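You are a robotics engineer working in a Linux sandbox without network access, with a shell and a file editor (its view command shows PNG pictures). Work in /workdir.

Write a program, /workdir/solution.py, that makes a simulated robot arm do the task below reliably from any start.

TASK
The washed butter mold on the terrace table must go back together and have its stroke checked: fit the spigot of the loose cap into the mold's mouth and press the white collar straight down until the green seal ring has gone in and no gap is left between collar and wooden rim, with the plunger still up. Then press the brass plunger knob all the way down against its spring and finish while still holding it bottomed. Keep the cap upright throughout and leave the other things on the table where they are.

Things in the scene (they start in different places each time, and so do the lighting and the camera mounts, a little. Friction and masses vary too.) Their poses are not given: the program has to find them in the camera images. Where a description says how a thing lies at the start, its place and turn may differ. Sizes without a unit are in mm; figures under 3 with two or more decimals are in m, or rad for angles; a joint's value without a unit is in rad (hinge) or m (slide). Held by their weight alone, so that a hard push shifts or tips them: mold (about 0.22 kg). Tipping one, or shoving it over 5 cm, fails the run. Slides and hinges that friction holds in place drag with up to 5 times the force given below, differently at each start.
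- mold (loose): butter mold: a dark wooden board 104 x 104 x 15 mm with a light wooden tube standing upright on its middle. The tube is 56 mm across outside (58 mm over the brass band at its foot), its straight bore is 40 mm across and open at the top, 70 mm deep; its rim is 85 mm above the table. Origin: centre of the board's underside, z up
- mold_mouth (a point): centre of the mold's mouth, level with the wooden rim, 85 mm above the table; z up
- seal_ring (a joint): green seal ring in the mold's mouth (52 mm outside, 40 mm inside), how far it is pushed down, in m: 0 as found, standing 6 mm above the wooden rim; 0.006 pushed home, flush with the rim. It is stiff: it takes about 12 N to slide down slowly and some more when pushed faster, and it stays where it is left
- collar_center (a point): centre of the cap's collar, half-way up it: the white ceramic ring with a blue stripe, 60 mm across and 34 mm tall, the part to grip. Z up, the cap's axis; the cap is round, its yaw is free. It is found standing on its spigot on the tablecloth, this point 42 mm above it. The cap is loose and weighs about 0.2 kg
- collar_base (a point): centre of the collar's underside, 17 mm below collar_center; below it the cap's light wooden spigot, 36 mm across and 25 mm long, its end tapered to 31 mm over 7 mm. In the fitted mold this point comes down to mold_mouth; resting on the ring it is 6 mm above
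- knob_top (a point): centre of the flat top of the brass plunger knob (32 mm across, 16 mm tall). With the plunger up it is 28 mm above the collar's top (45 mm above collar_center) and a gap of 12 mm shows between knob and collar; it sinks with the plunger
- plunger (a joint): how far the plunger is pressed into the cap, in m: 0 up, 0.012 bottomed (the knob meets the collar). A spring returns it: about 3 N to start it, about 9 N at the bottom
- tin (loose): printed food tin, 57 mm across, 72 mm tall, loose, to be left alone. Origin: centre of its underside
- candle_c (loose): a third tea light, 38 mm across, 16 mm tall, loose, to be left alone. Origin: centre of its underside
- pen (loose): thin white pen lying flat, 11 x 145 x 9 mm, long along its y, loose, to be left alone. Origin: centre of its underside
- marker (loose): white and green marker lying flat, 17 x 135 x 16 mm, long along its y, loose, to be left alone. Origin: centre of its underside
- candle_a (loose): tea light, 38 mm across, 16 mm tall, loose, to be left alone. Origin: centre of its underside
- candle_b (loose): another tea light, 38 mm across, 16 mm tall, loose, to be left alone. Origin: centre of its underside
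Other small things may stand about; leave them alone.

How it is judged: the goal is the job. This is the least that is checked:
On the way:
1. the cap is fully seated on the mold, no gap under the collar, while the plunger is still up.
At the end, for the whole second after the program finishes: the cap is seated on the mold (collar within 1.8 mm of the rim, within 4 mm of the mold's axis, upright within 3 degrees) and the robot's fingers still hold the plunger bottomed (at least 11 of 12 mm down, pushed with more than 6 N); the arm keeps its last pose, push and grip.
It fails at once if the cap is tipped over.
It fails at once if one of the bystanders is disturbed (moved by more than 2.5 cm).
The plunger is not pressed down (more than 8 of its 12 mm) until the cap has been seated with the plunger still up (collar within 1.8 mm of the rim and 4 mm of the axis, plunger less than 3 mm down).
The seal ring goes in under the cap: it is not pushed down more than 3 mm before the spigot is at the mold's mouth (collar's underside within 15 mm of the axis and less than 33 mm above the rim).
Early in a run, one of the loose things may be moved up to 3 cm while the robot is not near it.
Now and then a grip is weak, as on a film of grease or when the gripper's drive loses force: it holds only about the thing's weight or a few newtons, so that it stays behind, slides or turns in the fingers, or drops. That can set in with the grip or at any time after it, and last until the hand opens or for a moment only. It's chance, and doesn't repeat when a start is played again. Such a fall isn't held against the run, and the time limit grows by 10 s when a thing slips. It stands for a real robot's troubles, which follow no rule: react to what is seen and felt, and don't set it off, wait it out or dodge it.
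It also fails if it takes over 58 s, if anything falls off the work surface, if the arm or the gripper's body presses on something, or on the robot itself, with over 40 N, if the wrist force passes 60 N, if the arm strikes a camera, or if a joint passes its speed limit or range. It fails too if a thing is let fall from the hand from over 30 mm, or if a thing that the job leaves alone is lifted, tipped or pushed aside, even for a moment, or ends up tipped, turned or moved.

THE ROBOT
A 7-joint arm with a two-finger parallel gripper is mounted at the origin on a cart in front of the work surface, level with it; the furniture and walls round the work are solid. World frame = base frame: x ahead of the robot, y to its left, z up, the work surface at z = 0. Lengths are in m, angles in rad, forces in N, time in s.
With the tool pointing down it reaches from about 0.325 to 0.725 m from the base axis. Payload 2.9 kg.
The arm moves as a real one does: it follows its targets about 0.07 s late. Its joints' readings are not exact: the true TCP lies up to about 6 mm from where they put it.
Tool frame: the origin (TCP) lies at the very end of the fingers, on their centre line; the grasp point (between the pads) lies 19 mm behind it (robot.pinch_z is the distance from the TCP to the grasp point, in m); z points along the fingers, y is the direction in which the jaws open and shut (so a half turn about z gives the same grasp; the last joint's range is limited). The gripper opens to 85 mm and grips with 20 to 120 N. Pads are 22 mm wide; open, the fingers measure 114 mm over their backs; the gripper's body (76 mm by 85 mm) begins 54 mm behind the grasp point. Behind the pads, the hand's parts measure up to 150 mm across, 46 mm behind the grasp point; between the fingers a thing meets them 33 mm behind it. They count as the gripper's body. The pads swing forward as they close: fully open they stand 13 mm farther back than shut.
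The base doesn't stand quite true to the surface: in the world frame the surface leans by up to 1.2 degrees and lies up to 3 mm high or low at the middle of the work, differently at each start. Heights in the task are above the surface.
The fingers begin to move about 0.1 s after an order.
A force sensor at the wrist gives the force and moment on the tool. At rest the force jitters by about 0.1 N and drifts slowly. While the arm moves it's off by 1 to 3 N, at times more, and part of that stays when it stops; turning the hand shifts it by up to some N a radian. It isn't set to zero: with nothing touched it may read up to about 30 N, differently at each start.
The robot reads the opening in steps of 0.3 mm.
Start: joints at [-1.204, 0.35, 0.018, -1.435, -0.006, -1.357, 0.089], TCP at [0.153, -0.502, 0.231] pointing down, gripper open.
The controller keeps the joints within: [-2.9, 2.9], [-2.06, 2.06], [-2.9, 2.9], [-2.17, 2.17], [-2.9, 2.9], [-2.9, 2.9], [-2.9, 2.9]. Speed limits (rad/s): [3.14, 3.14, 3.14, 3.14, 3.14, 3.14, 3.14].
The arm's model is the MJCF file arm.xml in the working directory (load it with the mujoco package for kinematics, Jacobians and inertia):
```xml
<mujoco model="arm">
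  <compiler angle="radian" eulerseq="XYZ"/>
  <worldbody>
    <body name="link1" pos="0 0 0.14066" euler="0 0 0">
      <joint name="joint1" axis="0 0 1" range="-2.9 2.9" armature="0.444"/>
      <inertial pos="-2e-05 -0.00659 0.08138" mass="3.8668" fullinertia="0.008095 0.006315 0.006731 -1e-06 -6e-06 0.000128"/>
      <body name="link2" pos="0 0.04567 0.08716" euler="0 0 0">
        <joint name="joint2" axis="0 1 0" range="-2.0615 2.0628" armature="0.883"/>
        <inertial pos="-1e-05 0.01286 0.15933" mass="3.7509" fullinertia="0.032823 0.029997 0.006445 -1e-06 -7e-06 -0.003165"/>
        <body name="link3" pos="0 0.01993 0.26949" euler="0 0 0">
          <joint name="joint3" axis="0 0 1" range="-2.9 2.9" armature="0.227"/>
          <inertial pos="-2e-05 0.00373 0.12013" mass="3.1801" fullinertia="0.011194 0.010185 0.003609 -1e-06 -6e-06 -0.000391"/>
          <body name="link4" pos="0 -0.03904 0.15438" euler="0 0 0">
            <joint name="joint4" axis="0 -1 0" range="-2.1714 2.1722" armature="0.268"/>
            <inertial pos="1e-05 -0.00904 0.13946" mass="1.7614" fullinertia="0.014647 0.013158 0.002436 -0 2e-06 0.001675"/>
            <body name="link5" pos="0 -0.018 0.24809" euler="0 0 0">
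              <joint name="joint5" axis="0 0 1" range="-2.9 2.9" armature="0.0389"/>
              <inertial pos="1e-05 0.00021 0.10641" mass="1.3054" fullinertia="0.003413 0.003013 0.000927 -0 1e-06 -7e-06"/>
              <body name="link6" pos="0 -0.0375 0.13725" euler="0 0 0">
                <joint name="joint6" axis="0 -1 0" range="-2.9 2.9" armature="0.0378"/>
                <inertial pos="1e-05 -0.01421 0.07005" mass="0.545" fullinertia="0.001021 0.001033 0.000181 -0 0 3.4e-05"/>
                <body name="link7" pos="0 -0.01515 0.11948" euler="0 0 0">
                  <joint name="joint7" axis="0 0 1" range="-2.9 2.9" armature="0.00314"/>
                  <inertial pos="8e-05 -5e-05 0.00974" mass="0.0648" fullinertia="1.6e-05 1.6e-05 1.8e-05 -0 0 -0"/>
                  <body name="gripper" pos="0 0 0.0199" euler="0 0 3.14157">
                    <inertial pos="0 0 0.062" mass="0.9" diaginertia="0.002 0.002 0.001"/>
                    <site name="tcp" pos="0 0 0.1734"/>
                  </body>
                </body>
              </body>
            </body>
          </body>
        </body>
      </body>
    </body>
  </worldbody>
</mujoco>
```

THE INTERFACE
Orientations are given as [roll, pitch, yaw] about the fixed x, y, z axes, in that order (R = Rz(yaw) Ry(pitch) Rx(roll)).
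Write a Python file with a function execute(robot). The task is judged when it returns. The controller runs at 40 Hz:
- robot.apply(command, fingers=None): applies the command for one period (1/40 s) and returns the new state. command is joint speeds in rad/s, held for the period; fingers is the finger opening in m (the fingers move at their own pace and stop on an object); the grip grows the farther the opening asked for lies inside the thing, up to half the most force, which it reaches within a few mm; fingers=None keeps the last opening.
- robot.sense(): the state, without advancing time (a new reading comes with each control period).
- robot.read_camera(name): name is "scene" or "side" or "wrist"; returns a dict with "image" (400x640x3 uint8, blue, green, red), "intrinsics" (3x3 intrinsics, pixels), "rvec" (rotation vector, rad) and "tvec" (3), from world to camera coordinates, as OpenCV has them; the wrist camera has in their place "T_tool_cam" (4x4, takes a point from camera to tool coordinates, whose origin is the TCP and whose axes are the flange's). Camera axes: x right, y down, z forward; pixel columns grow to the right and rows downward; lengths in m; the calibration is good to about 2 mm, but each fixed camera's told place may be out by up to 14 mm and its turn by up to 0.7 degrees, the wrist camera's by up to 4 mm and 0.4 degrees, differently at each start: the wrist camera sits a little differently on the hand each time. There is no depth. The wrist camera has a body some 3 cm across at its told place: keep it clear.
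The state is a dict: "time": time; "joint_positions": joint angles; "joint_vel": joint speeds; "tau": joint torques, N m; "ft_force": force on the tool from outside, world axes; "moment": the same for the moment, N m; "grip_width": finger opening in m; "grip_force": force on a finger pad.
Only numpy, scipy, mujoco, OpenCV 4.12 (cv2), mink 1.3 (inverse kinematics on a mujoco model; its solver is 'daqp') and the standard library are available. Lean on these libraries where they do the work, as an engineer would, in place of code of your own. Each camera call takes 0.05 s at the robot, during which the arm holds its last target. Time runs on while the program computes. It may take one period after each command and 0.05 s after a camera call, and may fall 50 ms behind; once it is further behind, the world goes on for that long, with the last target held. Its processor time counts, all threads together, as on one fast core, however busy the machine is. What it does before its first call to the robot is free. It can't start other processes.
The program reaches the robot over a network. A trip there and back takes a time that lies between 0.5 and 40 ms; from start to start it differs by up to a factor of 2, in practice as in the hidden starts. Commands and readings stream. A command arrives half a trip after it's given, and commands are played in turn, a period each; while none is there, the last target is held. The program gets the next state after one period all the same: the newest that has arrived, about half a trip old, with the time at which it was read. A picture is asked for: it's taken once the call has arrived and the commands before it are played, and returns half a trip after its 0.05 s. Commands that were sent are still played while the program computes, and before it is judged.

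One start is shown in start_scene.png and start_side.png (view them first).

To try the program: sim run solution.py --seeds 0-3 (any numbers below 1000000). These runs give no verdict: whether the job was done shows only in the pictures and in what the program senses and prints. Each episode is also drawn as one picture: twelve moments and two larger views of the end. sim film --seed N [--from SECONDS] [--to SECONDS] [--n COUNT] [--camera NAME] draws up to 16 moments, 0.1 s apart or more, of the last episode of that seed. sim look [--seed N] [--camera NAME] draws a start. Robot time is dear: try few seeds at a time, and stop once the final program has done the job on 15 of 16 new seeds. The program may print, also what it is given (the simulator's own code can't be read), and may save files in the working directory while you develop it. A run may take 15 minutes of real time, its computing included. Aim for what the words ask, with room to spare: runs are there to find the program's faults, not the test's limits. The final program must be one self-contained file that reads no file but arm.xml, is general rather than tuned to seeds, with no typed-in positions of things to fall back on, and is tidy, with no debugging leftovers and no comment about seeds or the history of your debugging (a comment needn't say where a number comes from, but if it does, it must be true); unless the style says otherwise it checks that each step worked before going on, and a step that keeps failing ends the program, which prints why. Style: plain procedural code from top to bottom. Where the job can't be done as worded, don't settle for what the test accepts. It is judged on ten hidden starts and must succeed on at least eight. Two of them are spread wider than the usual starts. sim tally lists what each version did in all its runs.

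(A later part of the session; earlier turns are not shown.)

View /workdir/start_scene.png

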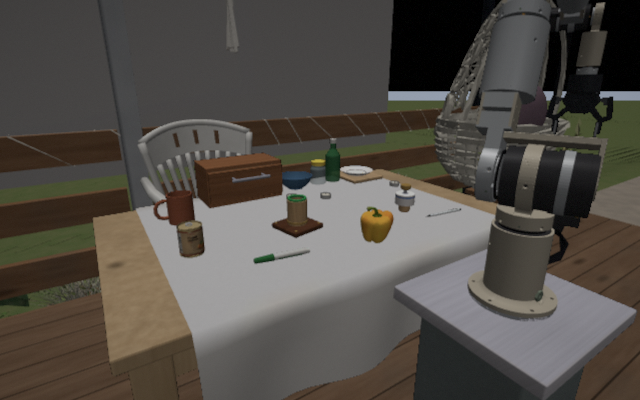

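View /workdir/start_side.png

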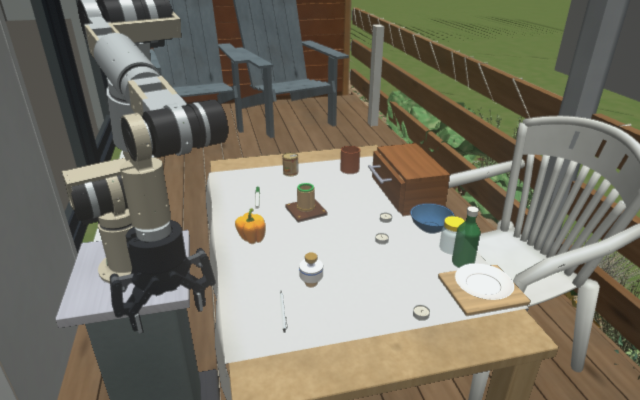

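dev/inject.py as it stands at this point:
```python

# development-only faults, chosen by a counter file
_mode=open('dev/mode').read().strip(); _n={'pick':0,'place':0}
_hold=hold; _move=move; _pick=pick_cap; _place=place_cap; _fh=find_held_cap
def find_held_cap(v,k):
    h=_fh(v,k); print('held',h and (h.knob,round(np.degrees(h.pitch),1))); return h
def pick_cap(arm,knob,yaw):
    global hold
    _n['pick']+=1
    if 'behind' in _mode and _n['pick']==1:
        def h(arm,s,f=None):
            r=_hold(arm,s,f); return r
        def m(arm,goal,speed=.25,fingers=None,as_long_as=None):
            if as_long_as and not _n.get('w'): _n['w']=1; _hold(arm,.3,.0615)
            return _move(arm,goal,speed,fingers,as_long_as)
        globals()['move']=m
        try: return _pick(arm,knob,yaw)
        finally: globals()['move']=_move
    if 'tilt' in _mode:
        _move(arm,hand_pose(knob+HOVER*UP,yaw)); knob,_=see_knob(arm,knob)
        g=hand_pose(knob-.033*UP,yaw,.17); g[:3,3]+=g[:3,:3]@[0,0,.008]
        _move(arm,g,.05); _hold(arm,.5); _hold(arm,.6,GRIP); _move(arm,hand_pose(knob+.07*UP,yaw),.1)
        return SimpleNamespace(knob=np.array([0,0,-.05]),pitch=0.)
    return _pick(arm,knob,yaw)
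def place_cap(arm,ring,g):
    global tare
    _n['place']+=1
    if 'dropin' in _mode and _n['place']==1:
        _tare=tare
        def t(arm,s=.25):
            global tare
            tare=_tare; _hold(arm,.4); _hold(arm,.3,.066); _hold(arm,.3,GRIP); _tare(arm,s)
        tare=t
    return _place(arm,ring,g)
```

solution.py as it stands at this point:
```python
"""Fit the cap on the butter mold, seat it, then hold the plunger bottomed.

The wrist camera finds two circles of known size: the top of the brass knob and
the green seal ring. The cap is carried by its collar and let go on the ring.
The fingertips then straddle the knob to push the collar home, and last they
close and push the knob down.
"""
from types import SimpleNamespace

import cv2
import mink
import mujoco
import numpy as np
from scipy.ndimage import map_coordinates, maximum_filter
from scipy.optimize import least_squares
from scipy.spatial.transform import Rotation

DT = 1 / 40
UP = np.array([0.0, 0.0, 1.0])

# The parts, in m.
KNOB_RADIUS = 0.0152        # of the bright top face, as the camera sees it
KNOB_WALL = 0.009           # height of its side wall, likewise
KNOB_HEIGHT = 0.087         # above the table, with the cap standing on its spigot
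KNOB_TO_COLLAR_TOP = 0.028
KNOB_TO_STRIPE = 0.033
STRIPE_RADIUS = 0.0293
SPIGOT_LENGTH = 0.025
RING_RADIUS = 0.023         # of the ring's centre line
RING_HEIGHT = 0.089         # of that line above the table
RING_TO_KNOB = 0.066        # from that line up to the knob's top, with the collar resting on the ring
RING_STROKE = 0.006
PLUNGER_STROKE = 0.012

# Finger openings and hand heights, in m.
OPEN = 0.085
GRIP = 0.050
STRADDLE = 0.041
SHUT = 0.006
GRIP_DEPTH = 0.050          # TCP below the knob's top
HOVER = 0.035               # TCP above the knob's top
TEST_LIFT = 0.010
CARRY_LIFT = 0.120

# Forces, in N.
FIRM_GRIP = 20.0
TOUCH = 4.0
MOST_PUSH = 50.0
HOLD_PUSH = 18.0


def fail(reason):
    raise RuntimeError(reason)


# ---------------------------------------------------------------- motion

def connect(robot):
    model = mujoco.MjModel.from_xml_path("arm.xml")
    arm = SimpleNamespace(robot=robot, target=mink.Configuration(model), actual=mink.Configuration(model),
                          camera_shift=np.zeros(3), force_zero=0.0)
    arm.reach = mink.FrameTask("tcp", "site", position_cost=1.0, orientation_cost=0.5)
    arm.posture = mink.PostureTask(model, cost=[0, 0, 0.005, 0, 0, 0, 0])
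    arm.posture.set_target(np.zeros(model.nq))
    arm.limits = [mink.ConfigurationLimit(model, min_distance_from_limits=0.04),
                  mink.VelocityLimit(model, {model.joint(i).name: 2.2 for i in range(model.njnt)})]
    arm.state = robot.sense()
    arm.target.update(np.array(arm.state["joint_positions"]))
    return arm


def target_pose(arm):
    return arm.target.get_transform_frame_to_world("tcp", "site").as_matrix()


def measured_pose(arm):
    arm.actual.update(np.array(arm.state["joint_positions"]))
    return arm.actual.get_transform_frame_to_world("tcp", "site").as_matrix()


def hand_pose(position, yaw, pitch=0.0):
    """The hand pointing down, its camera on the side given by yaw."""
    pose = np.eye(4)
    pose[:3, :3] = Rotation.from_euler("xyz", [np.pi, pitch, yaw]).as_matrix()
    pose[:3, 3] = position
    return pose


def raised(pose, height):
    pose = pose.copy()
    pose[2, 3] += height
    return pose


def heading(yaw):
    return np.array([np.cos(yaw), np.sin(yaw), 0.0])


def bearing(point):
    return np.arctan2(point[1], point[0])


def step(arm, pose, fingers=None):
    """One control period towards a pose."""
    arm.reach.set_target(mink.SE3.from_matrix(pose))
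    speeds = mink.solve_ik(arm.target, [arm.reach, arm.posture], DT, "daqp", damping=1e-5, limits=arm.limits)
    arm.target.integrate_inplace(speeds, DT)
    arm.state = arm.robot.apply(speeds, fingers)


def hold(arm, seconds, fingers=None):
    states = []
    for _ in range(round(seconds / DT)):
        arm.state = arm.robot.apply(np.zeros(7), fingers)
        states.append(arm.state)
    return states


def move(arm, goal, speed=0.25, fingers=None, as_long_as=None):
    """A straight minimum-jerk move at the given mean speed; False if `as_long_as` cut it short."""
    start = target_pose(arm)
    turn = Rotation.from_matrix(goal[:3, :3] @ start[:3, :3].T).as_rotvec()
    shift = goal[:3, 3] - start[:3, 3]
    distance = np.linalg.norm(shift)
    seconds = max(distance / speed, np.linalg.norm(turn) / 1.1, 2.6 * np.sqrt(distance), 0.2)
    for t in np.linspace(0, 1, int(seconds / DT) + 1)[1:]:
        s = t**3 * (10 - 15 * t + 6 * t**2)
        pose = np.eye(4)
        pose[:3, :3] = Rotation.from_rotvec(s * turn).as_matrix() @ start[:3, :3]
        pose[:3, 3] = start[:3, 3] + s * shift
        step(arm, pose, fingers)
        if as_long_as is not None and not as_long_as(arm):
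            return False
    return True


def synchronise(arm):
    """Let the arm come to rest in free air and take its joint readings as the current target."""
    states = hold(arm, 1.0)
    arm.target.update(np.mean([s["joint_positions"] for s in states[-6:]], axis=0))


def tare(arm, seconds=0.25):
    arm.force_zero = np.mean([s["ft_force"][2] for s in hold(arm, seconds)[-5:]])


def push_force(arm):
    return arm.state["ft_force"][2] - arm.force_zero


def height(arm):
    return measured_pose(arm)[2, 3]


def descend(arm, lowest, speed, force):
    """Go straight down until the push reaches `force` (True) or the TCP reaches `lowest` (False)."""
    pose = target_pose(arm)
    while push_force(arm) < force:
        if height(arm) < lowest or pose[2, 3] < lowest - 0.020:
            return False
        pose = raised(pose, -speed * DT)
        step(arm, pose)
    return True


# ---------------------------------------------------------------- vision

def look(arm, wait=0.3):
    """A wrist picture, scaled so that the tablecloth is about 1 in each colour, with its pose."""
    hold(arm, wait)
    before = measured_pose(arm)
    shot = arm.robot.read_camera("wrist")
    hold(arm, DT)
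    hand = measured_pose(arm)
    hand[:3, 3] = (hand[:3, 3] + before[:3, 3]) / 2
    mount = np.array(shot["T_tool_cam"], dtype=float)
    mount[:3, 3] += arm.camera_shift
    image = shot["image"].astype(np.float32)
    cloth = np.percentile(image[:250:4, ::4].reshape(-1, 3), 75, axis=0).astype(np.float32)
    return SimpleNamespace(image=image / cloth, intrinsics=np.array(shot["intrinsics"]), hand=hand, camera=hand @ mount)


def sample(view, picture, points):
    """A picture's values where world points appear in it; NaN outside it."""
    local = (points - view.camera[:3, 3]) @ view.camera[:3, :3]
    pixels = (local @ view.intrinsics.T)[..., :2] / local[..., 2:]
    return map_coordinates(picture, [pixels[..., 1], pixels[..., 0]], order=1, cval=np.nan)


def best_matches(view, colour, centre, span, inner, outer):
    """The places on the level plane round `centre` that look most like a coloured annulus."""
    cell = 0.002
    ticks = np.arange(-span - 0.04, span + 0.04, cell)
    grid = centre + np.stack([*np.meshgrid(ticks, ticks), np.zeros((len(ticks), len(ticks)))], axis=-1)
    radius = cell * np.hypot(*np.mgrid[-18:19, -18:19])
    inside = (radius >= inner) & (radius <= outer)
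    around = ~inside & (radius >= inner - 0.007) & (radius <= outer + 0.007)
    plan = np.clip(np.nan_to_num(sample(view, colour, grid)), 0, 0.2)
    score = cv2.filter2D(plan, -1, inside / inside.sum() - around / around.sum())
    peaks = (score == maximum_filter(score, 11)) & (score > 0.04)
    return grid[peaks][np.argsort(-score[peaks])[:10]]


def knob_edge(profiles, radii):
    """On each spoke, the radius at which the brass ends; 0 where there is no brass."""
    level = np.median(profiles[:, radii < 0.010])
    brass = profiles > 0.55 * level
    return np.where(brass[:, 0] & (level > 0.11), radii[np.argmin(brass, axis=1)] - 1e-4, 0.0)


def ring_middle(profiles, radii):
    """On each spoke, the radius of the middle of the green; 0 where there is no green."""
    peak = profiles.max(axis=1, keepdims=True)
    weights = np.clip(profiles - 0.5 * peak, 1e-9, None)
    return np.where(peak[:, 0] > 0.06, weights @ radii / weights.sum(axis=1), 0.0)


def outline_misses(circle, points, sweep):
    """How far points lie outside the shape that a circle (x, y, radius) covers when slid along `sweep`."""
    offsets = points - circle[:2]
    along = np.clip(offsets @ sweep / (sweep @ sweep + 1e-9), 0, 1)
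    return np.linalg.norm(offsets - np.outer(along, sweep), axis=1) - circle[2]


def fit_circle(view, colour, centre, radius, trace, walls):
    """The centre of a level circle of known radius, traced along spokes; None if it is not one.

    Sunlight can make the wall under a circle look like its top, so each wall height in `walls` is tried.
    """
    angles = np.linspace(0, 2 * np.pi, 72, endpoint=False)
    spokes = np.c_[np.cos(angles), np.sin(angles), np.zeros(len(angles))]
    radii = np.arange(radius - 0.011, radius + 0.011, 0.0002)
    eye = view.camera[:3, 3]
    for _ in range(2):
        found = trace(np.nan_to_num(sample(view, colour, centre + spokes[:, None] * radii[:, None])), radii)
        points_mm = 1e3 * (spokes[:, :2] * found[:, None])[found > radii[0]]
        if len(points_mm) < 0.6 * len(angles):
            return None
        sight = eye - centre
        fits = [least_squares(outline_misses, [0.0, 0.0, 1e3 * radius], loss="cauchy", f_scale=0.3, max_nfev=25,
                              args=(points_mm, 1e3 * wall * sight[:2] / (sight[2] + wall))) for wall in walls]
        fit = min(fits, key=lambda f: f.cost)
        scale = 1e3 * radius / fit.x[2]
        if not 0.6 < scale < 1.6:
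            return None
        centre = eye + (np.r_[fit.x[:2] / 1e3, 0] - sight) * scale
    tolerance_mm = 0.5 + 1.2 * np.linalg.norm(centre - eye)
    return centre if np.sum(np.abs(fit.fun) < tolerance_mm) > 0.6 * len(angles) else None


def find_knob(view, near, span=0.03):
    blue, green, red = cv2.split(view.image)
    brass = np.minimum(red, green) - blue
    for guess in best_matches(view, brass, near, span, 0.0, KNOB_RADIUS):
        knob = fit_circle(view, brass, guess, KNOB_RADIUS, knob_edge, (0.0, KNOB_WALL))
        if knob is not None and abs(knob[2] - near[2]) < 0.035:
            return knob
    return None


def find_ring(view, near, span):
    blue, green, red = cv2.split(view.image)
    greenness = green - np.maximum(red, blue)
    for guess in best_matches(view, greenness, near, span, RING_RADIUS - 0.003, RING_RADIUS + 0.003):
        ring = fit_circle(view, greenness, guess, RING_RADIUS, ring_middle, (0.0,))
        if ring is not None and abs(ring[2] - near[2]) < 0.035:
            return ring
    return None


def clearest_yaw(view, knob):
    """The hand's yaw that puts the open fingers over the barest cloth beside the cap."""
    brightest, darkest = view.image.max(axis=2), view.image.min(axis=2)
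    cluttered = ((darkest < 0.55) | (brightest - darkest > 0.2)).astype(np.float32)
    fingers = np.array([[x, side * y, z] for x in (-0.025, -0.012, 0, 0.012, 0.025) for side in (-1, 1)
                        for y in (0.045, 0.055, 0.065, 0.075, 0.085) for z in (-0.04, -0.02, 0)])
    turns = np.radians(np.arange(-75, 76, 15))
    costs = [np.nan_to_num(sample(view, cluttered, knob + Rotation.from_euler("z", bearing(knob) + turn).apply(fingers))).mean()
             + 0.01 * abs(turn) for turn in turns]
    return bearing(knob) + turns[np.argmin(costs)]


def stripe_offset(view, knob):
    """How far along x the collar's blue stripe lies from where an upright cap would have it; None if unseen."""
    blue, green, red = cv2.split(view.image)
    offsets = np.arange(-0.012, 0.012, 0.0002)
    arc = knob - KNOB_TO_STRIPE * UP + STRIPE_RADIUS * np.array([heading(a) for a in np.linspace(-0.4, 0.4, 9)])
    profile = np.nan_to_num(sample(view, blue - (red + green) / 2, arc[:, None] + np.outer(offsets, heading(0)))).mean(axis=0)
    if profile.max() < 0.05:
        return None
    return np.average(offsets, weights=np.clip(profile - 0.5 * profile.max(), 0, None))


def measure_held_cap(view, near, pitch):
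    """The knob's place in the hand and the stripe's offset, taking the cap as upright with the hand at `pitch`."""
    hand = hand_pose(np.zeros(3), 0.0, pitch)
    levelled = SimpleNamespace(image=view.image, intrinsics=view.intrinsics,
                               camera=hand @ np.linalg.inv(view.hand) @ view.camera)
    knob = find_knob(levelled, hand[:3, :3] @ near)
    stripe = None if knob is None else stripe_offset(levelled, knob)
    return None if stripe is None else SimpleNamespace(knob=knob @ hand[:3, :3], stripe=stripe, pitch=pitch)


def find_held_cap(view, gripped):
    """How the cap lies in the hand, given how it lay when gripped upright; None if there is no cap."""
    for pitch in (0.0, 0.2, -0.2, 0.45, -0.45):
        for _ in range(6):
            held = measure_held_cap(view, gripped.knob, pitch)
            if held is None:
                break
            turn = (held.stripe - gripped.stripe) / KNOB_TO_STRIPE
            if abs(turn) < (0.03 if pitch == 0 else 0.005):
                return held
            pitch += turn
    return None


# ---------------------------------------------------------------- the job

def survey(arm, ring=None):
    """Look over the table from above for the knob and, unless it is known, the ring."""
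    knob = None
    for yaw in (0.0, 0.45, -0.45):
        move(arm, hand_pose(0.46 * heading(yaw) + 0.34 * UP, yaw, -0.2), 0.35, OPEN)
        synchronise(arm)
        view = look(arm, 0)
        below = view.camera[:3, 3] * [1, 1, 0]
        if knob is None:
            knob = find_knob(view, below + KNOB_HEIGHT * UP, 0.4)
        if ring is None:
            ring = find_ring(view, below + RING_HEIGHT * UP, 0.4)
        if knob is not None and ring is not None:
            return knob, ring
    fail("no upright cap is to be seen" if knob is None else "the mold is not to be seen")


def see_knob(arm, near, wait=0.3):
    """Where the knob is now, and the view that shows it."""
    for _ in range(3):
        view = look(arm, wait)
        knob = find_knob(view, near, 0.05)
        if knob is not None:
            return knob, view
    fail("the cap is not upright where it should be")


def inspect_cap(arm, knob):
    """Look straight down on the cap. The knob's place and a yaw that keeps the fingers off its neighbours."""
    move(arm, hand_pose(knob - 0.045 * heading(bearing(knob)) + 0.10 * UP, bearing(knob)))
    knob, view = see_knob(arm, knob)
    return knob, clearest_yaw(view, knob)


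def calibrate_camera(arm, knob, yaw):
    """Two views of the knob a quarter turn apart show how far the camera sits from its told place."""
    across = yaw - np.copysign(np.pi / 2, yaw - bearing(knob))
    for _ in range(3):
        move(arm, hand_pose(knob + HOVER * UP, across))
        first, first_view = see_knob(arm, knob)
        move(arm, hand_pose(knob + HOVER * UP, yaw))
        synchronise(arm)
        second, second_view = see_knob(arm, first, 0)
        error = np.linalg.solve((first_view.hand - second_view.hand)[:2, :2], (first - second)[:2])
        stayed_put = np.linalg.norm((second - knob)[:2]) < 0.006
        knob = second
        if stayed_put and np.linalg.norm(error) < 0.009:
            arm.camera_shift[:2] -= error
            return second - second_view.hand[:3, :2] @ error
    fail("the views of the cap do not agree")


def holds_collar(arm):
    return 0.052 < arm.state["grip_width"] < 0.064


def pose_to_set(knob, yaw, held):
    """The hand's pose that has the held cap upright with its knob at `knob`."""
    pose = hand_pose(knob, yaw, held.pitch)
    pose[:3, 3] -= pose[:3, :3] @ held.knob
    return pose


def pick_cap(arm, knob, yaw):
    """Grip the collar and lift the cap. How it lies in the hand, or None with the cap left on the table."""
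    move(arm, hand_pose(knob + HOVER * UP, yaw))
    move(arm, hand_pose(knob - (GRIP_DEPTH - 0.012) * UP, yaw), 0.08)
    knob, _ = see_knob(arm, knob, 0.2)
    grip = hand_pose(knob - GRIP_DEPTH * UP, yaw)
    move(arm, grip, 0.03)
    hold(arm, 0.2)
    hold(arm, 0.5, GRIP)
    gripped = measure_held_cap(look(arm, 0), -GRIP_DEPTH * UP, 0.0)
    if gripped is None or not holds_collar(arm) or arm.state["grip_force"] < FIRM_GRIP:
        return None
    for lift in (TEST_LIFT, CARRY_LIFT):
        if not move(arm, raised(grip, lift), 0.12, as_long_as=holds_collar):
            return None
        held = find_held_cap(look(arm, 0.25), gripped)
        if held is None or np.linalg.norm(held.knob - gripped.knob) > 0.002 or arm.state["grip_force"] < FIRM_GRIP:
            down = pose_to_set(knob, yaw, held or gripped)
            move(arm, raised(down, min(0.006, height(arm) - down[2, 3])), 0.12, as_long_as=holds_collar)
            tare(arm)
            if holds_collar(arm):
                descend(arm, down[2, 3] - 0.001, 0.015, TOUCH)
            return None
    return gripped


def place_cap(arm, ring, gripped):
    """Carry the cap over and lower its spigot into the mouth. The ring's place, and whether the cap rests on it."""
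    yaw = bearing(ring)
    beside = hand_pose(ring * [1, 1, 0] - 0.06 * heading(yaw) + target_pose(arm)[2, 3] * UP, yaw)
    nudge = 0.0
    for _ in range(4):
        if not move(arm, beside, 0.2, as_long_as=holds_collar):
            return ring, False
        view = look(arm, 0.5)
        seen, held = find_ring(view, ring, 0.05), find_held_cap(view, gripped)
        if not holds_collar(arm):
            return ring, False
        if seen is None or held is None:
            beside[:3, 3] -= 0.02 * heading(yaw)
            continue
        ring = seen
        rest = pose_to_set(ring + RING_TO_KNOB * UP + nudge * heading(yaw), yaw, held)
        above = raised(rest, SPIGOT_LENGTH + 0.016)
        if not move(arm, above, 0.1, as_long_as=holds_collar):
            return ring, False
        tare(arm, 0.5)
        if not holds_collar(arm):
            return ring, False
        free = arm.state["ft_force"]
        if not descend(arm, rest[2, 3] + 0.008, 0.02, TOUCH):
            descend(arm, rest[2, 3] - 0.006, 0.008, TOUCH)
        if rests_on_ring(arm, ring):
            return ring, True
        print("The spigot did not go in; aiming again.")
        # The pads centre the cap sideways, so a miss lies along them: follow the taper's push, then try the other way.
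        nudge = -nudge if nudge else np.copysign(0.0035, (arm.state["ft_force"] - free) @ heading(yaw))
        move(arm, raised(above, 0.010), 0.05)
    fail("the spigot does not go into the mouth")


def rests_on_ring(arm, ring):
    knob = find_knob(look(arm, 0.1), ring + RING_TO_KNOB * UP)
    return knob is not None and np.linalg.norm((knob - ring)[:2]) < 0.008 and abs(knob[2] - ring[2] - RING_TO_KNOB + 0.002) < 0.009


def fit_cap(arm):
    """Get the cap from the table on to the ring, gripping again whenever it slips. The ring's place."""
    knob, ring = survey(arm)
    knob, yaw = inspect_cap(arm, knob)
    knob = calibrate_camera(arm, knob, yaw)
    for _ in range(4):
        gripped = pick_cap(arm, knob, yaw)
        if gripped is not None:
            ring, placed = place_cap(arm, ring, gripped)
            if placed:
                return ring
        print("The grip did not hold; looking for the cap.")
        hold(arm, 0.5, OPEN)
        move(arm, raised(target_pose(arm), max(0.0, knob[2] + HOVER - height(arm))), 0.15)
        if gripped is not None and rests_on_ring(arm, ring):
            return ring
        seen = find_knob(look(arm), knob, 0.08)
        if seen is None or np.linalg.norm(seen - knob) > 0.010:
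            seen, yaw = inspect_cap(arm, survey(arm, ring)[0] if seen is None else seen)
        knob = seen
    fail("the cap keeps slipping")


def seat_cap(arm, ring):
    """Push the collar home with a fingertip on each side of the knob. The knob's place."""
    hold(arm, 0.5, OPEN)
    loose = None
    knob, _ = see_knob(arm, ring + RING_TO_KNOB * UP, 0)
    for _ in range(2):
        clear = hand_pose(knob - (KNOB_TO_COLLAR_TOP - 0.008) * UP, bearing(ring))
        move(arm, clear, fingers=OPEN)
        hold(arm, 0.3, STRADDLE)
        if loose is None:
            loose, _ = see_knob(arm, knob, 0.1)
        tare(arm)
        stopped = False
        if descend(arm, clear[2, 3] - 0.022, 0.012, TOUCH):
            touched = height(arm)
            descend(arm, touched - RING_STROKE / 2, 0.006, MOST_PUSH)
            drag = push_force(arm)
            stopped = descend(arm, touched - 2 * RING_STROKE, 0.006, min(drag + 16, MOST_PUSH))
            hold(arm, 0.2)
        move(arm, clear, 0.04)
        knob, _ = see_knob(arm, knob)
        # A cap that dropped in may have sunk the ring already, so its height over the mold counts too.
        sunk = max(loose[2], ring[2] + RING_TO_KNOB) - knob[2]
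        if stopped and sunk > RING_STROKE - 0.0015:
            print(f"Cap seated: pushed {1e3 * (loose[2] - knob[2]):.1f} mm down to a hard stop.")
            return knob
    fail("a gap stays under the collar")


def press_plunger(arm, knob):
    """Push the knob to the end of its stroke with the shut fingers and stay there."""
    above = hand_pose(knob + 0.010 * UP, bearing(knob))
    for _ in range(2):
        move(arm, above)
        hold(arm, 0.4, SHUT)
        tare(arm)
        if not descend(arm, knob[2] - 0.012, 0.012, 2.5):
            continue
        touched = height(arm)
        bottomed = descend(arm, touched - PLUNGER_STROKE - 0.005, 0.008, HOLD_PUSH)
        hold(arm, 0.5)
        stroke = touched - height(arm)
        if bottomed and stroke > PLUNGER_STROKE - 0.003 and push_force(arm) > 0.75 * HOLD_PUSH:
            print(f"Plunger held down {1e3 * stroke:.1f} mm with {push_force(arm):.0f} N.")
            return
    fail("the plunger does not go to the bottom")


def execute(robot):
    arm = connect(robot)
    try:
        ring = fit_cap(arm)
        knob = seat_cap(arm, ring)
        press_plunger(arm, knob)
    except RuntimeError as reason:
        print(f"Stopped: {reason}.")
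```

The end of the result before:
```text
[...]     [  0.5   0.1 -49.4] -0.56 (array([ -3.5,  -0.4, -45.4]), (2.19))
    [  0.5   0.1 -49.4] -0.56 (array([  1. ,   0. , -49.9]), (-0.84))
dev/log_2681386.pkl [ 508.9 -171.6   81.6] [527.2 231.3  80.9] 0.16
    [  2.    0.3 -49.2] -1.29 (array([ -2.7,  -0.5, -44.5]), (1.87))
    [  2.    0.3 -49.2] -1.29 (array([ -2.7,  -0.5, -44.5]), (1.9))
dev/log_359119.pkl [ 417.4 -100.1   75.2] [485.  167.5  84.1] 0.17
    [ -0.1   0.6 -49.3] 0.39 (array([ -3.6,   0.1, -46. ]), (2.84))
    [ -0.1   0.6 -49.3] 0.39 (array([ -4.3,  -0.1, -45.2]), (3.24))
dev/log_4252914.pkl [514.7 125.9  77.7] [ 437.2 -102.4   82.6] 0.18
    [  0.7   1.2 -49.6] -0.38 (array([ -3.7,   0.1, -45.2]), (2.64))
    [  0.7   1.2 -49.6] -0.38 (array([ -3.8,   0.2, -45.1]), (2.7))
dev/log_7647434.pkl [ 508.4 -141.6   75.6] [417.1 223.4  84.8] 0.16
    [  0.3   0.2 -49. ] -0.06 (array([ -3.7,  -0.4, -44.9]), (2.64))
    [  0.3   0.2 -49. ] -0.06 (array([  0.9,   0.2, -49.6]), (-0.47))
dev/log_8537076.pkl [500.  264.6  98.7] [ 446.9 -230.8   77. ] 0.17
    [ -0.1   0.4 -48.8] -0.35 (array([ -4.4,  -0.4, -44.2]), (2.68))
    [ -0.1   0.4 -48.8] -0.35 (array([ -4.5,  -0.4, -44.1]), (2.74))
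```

```bash
cd /workdir; python - <<'E'
s=open('solution.py').read()
def rep(a,b):
    global s
    assert s.count(a)==1,a
    s=s.replace(a,b)
def between(a,b,new):
    global s
    i=s.index(a); j=s.index(b,i); s=s[:i]+new+s[j:]
between('def outline_misses','def fit_circle','''def outline_misses(circle, points, sight, wall):
    """How far points in a cylinder's top plane lie outside its outline, for an eye at `sight` from the top.

    `circle` is the top's x, y and radius; `wall` is the cylinder's height.
    """
    shrink = np.linspace(0, wall / (sight[2] + wall), 6)
    centres = circle[:2] + np.outer(shrink, sight[:2] - circle[:2])
    return np.min(np.linalg.norm(points[:, None] - centres, axis=2) - circle[2] * (1 - shrink), axis=1)


''')
rep("args=(points_mm, 1e3 * wall * sight[:2] / (sight[2] + wall)))","args=(points_mm, 1e3 * sight, 1e3 * wall))")
open('solution.py','w').write(s)
E
for w in 0.008 0.009; do sed -i "s/^KNOB_WALL = 0.00./KNOB_WALL = $w/" solution.py; python dev/t.py 2>&1 | sed 's/np.float64//' | sed -n '2,7p;19,$p'; done
```

```text
3.1 [ 417.4 -100.    75.5]
4.9 [422.3 -99.6  84.9]
6.7 [ 403.9 -108.1   85.8]
9.2 [ 404.9 -109.2   88.8]
11.1 [ 404.2 -107.9   85.8]
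13.6 [ 405.  -109.4   88.8]
[ -3.5   0.8 -40.5] 8.633803226057893
dev/log_13006174.pkl [461.2 324.1  96.3] [ 571.2 -184.1   86. ] 0.2
    [  0.3   0.2 -48.8] -1.39 (array([ -1.6,  -0.1, -47.1]), (-0.09))
    [  0.3   0.2 -48.8] -1.39 (array([ -2.1,  -0.3, -46.6]), (0.23))
dev/log_13393880.pkl [ 631.8 -149.5   81.6] [420.9 177.5  89. ] 0.2
    [  0.   -0.3 -50.1] -0.5 (array([ -0.1,  -0.3, -50. ]), (-0.42))
    [  0.   -0.3 -50.1] -0.5 (array([ -1.1,  -0.6, -49. ]), (0.2))
dev/log_14512824.pkl [ 552.1 -185.3   81.7] [609.2 244.2  83. ] 0.19
    [  0.5   0.5 -49.6] 0.51 (array([  1.2,   0.6, -50.4]), (0.04))
    [  0.5   0.5 -49.6] 0.51 (array([  0.8,   0.4, -49.9]), (0.29))
dev/log_1971086.pkl [ 560.9 -137.1   72.7] [577.9 267.1  84.5] 0.17
    [  0.5   0.1 -49.4] -0.56 (array([  0.5,   0.1, -49.5]), (-0.53))
    [  0.5   0.1 -49.4] -0.56 (array([  0.9,   0. , -49.9]), (-0.81))
dev/log_2681386.pkl [ 508.9 -171.6   81.6] [527.2 231.3  80.9] 0.18
    [  2.    0.3 -49.2] -1.29 (array([  1.5,   0.2, -48.8]), (-0.91))
    [  2.    0.3 -49.2] -1.29 (array([  0.5,  -0.1, -47.7]), (-0.27))
dev/log_359119.pkl [ 417.4 -100.1   75.2] [485.  167.5  84.1] 0.18
    [ -0.1   0.6 -49.3] 0.39 (array([  0.6,   0.7, -50.1]), (-0.06))
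    [ -0.1   0.6 -49.3] 0.39 (array([  0.2,   0.5, -49.7]), (0.21))
dev/log_4252914.pkl [514.7 125.9  77.7] [ 437.2 -102.4   82.6] 0.17
    [  0.7   1.2 -49.6] -0.38 (array([  0.2,   0.9, -49. ]), (-0.03))
    [  0.7   1.2 -49.6] -0.38 (array([ -0.2,   0.8, -48.7]), (0.22))
dev/log_7647434.pkl [ 508.8 -146.9   60.1] [417.1 223.4  84.8] 0.16
    [  0.3   0.2 -49. ] -0.06 (array([  0.3,   0.2, -49.1]), (-0.07))
    [  0.3   0.2 -49. ] -0.06 (array([ -0.3,  -0. , -48.3]), (0.38))
dev/log_8537076.pkl [500.  264.6  98.7] [ 446.9 -230.8   77. ] 0.18
    [ -0.1   0.4 -48.8] -0.35 (array([ -0.5,   0.3, -48.4]), (-0.07))
    [ -0.1   0.4 -48.8] -0.35 (array([ -0.9,   0.1, -47.9]), (0.24))
3.1 [ 417.4 -100.    75.5]
4.9 [422.3 -99.6  84.9]
6.7 [ 403.9 -107.8   85. ]
9.2 [ 404.9 -109.2   88.8]
11.1 [ 404.4 -107.4   84.9]
13.6 [ 405.  -109.4   88.8]
[ -3.5   0.8 -40.5] 8.633803226057893
dev/log_13006174.pkl [461.2 324.1  96.3] [ 571.2 -184.1   86. ] 0.2
    [  0.3   0.2 -48.8] -1.39 (array([ -1.9,  -0.2, -46.8]), (0.15))
    [  0.3   0.2 -48.8] -1.39 (array([ -2.4,  -0.3, -46.3]), (0.45))
dev/log_13393880.pkl [ 631.8 -149.5   81.6] [420.9 177.5  89. ] 0.19
    [  0.   -0.3 -50.1] -0.5 (array([ -0.8,  -0.4, -49.3]), (0.06))
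    [  0.   -0.3 -50.1] -0.5 (array([ -1.4,  -0.6, -48.7]), (0.44))
dev/log_14512824.pkl [ 552.1 -185.3   81.7] [609.2 244.2  83. ] 0.17
    [  0.5   0.5 -49.6] 0.51 (array([  0.4,   0.4, -49.6]), (0.63))
    [  0.5   0.5 -49.6] 0.51 (array([  0.3,   0.3, -49.4]), (0.67))
dev/log_1971086.pkl [ 560.9 -137.1   72.7] [577.9 267.1  84.5] 0.17
    [  0.5   0.1 -49.4] -0.56 (array([ -0. ,   0.1, -49. ]), (-0.14))
    [  0.5   0.1 -49.4] -0.56 (array([  0.9,   0.1, -49.9]), (-0.8))
dev/log_2681386.pkl [ 508.9 -171.6   81.6] [527.2 231.3  80.9] 0.17
    [  2.    0.3 -49.2] -1.29 (array([  0.6,   0. , -47.9]), (-0.33))
    [  2.    0.3 -49.2] -1.29 (array([  0.3,  -0.1, -47.6]), (-0.12))
dev/log_359119.pkl [ 417.4 -100.1   75.2] [485.  167.5  84.1] 0.2
    [ -0.1   0.6 -49.3] 0.39 (array([ -0. ,   0.6, -49.6]), (0.42))
    [ -0.1   0.6 -49.3] 0.39 (array([ -0.4,   0.4, -49.1]), (0.65))
dev/log_4252914.pkl [514.7 125.9  77.7] [ 437.2 -102.4   82.6] 0.17
    [  0.7   1.2 -49.6] -0.38 (array([ -0.5,   0.8, -48.4]), (0.43))
    [  0.7   1.2 -49.6] -0.38 (array([ -0.7,   0.7, -48.2]), (0.6))
dev/log_7647434.pkl [ 508.8 -147.8   57.6] [417.1 223.4  84.8] 0.19
    [  0.3   0.2 -49. ] -0.06 (array([ -0.3,   0.1, -48.4]), (0.4))
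    [  0.3   0.2 -49. ] -0.06 (array([ -0.6,  -0. , -48.1]), (0.58))
dev/log_8537076.pkl [500.  264.6  98.7] [ 446.9 -230.8   77. ] 0.2
    [ -0.1   0.4 -48.8] -0.35 (array([ -1.2,   0.2, -47.7]), (0.44))
    [ -0.1   0.4 -48.8] -0.35 (array([ -1.6,   0. , -47.2]), (0.7))
```

```bash
cd /workdir; sed -i "s/^KNOB_WALL = 0.00./KNOB_WALL = 0.008/" solution.py; python - <<'E'
s=open('solution.py').read()
def rep(a,b):
    global s
    assert s.count(a)==1,a
    s=s.replace(a,b)
def between(a,b,new):
    global s
    i=s.index(a); j=s.index(b,i); s=s[:i]+new+s[j:]
rep('''def find_knob(view''','''def plausible(view, centre, near):
    """Whether a circle was found at about the expected height; the farther from the camera, the rougher."""
    return centre is not None and abs(centre[2] - near[2]) < 0.02 + 0.1 * (view.camera[2, 3] - near[2])


def find_knob(view''')
rep("if knob is not None and abs(knob[2] - near[2]) < 0.035:","if plausible(view, knob, near):")
rep("if ring is not None and abs(ring[2] - near[2]) < 0.035:","if plausible(view, ring, near):")
rep('''def clearest_yaw''','''def at_height(view, point, z):
    """The point at height z on the line of sight to `point`; None for None."""
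    eye = view.camera[:3, 3]
    return None if point is None else eye + (point - eye) * (z - eye[2]) / (point[2] - eye[2])


def clearest_yaw''')
rep("find_knob(view, below + KNOB_HEIGHT * UP, 0.4)","at_height(view, find_knob(view, below + KNOB_HEIGHT * UP, 0.4), KNOB_HEIGHT)")
rep("find_ring(view, below + RING_HEIGHT * UP, 0.4)","at_height(view, find_ring(view, below + RING_HEIGHT * UP, 0.4), RING_HEIGHT)")
rep("(0.03 if pitch == 0","(0.035 if pitch == 0")
rep("gripped.knob) > 0.002 or","gripped.knob) > 0.0035 or")
between('def rests_on_ring','def fit_cap','''def rests_on_ring(arm, ring):
    resting = ring + RING_TO_KNOB * UP
    knob = find_knob(look(arm, 0.1), resting)
    return knob is not None and np.linalg.norm((knob - resting)[:2]) < 0.008 and -0.012 < knob[2] - resting[2] < 0.007


''')
between('def seat_cap','def press_plunger','''def push_collar(arm, lowest):
    """Push the collar down to a hard stop. How far it went, or None if it was missed or nothing stopped it."""
    tare(arm)
    if not descend(arm, lowest, 0.012, TOUCH):
        return None
    touched = height(arm)
    descend(arm, touched - RING_STROKE / 2, 0.006, MOST_PUSH)
    drag = push_force(arm)
    if not descend(arm, touched - 2 * RING_STROKE, 0.006, min(drag + 16, MOST_PUSH)):
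        return None
    descend(arm, touched - RING_STROKE + 0.0005, 0.006, MOST_PUSH)
    hold(arm, 0.2)
    return touched - height(arm)


def seat_cap(arm, ring):
    """Push the collar home with a fingertip on each side of the knob. The knob's place."""
    hold(arm, 0.5, OPEN)
    knob, _ = see_knob(arm, ring + RING_TO_KNOB * UP, 0)
    unseated = max(knob[2], ring[2] + RING_TO_KNOB)
    for _ in range(2):
        clear = hand_pose(knob - (KNOB_TO_COLLAR_TOP - 0.008) * UP, bearing(ring))
        move(arm, clear, fingers=OPEN)
        hold(arm, 0.4, STRADDLE)
        travel = push_collar(arm, clear[2, 3] - 0.022)
        move(arm, clear, 0.04)
        knob, _ = see_knob(arm, knob)
        # A cap that dropped in has sunk the ring part of the way itself, so its height over the mold counts too.
        if travel is not None and (travel > RING_STROKE - 0.001 or unseated - knob[2] > RING_STROKE - 0.002):
            print(f"Cap seated: pushed {1e3 * travel:.1f} mm down to a hard stop.")
            return knob
    fail("a gap stays under the collar")


''')
open('solution.py','w').write(s)
s=open('dev/inject.py').read()
rep("        _move(arm,hand_pose(knob+HOVER*UP,yaw)); knob,_=see_knob(arm,knob)\n","        _move(arm,hand_pose(knob+HOVER*UP,yaw)); _move(arm,hand_pose(knob-.05*UP,yaw),.08); base=measure_held_cap(look(arm),-.05*UP,0.); _move(arm,hand_pose(knob+HOVER*UP,yaw)); knob,_=see_knob(arm,knob)\n")
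rep("return SimpleNamespace(knob=np.array([0,0,-.05]),pitch=0.)","return base")
rep("    if 'tilt' in _mode:","""    if 'lowdrop' in _mode and _n['pick']==1:
        def st(arm,pose,fingers=None):
            if holds_collar(arm) and height(arm)>knob[2]-.05+.02 and 'c' not in _n: _n['c']=0
            if 'c' in _n and _n['c']<8:
                _n['c']+=1; fingers=.064 if _n['c']<6 else GRIP
            _step(arm,pose,fingers)
        _step=step; globals()['step']=st
        try: return _pick(arm,knob,yaw)
        finally: globals()['step']=_step
    if 'tilt' in _mode:""")
open('dev/inject.py','w').write(s)
E
cat solution.py dev/inject.py dev/wrap.py > dev_run.py; echo tilt > dev/mode; sim run dev_run.py --seeds 20;  echo lowdrop > dev/mode; sim run dev_run.py --seeds 22
```

```text
seed 20: ran (38.3 s, 0.29 s of it while the program computed)
  peaks (forces smoothed over 0.04 s; joint_speed as a share of its limit): {'wrist_N': 27.37, 'joint_speed': 0.66}
  printed:
    held (array([-0.0042, -0.0005, -0.04  ]), np.float64(9.7))
    Cap seated: pushed 6.4 mm down to a hard stop.
    Plunger held down 12.3 mm with 22 N.
    after 1s: push [21.8, 21.8, 21.7, 21.8, 21.8]
    dev/log_9291916.pkl
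seed 20 drawn, picture: /workdir/pics/film_13_20.png
1 run
seed 22: ran (41.97 s, 0.17 s of it while the program computed)
  peaks (forces smoothed over 0.04 s; joint_speed as a share of its limit): {'wrist_N': 28.45, 'joint_speed': 0.67}
  printed:
    held (array([-0.0004, -0.    , -0.0489]), np.float64(0.0))
    The grip did not hold; looking for the cap.
    held (array([-0.0005, -0.0001, -0.0488]), np.float64(0.0))
    held (array([-0.0004, -0.0001, -0.0489]), np.float64(0.0))
    held (array([-0.0003, -0.0002, -0.0491]), np.float64(0.0))
    Cap seated: pushed 6.3 mm down to a hard stop.
    Plunger held down 12.3 mm with 21 N.
    after 1s: push [20.9, 21.0, 21.0, 20.9, 21.0]
    dev/log_3080306.pkl
seed 22 drawn, picture: /workdir/pics/film_14_22.png
1 run
```

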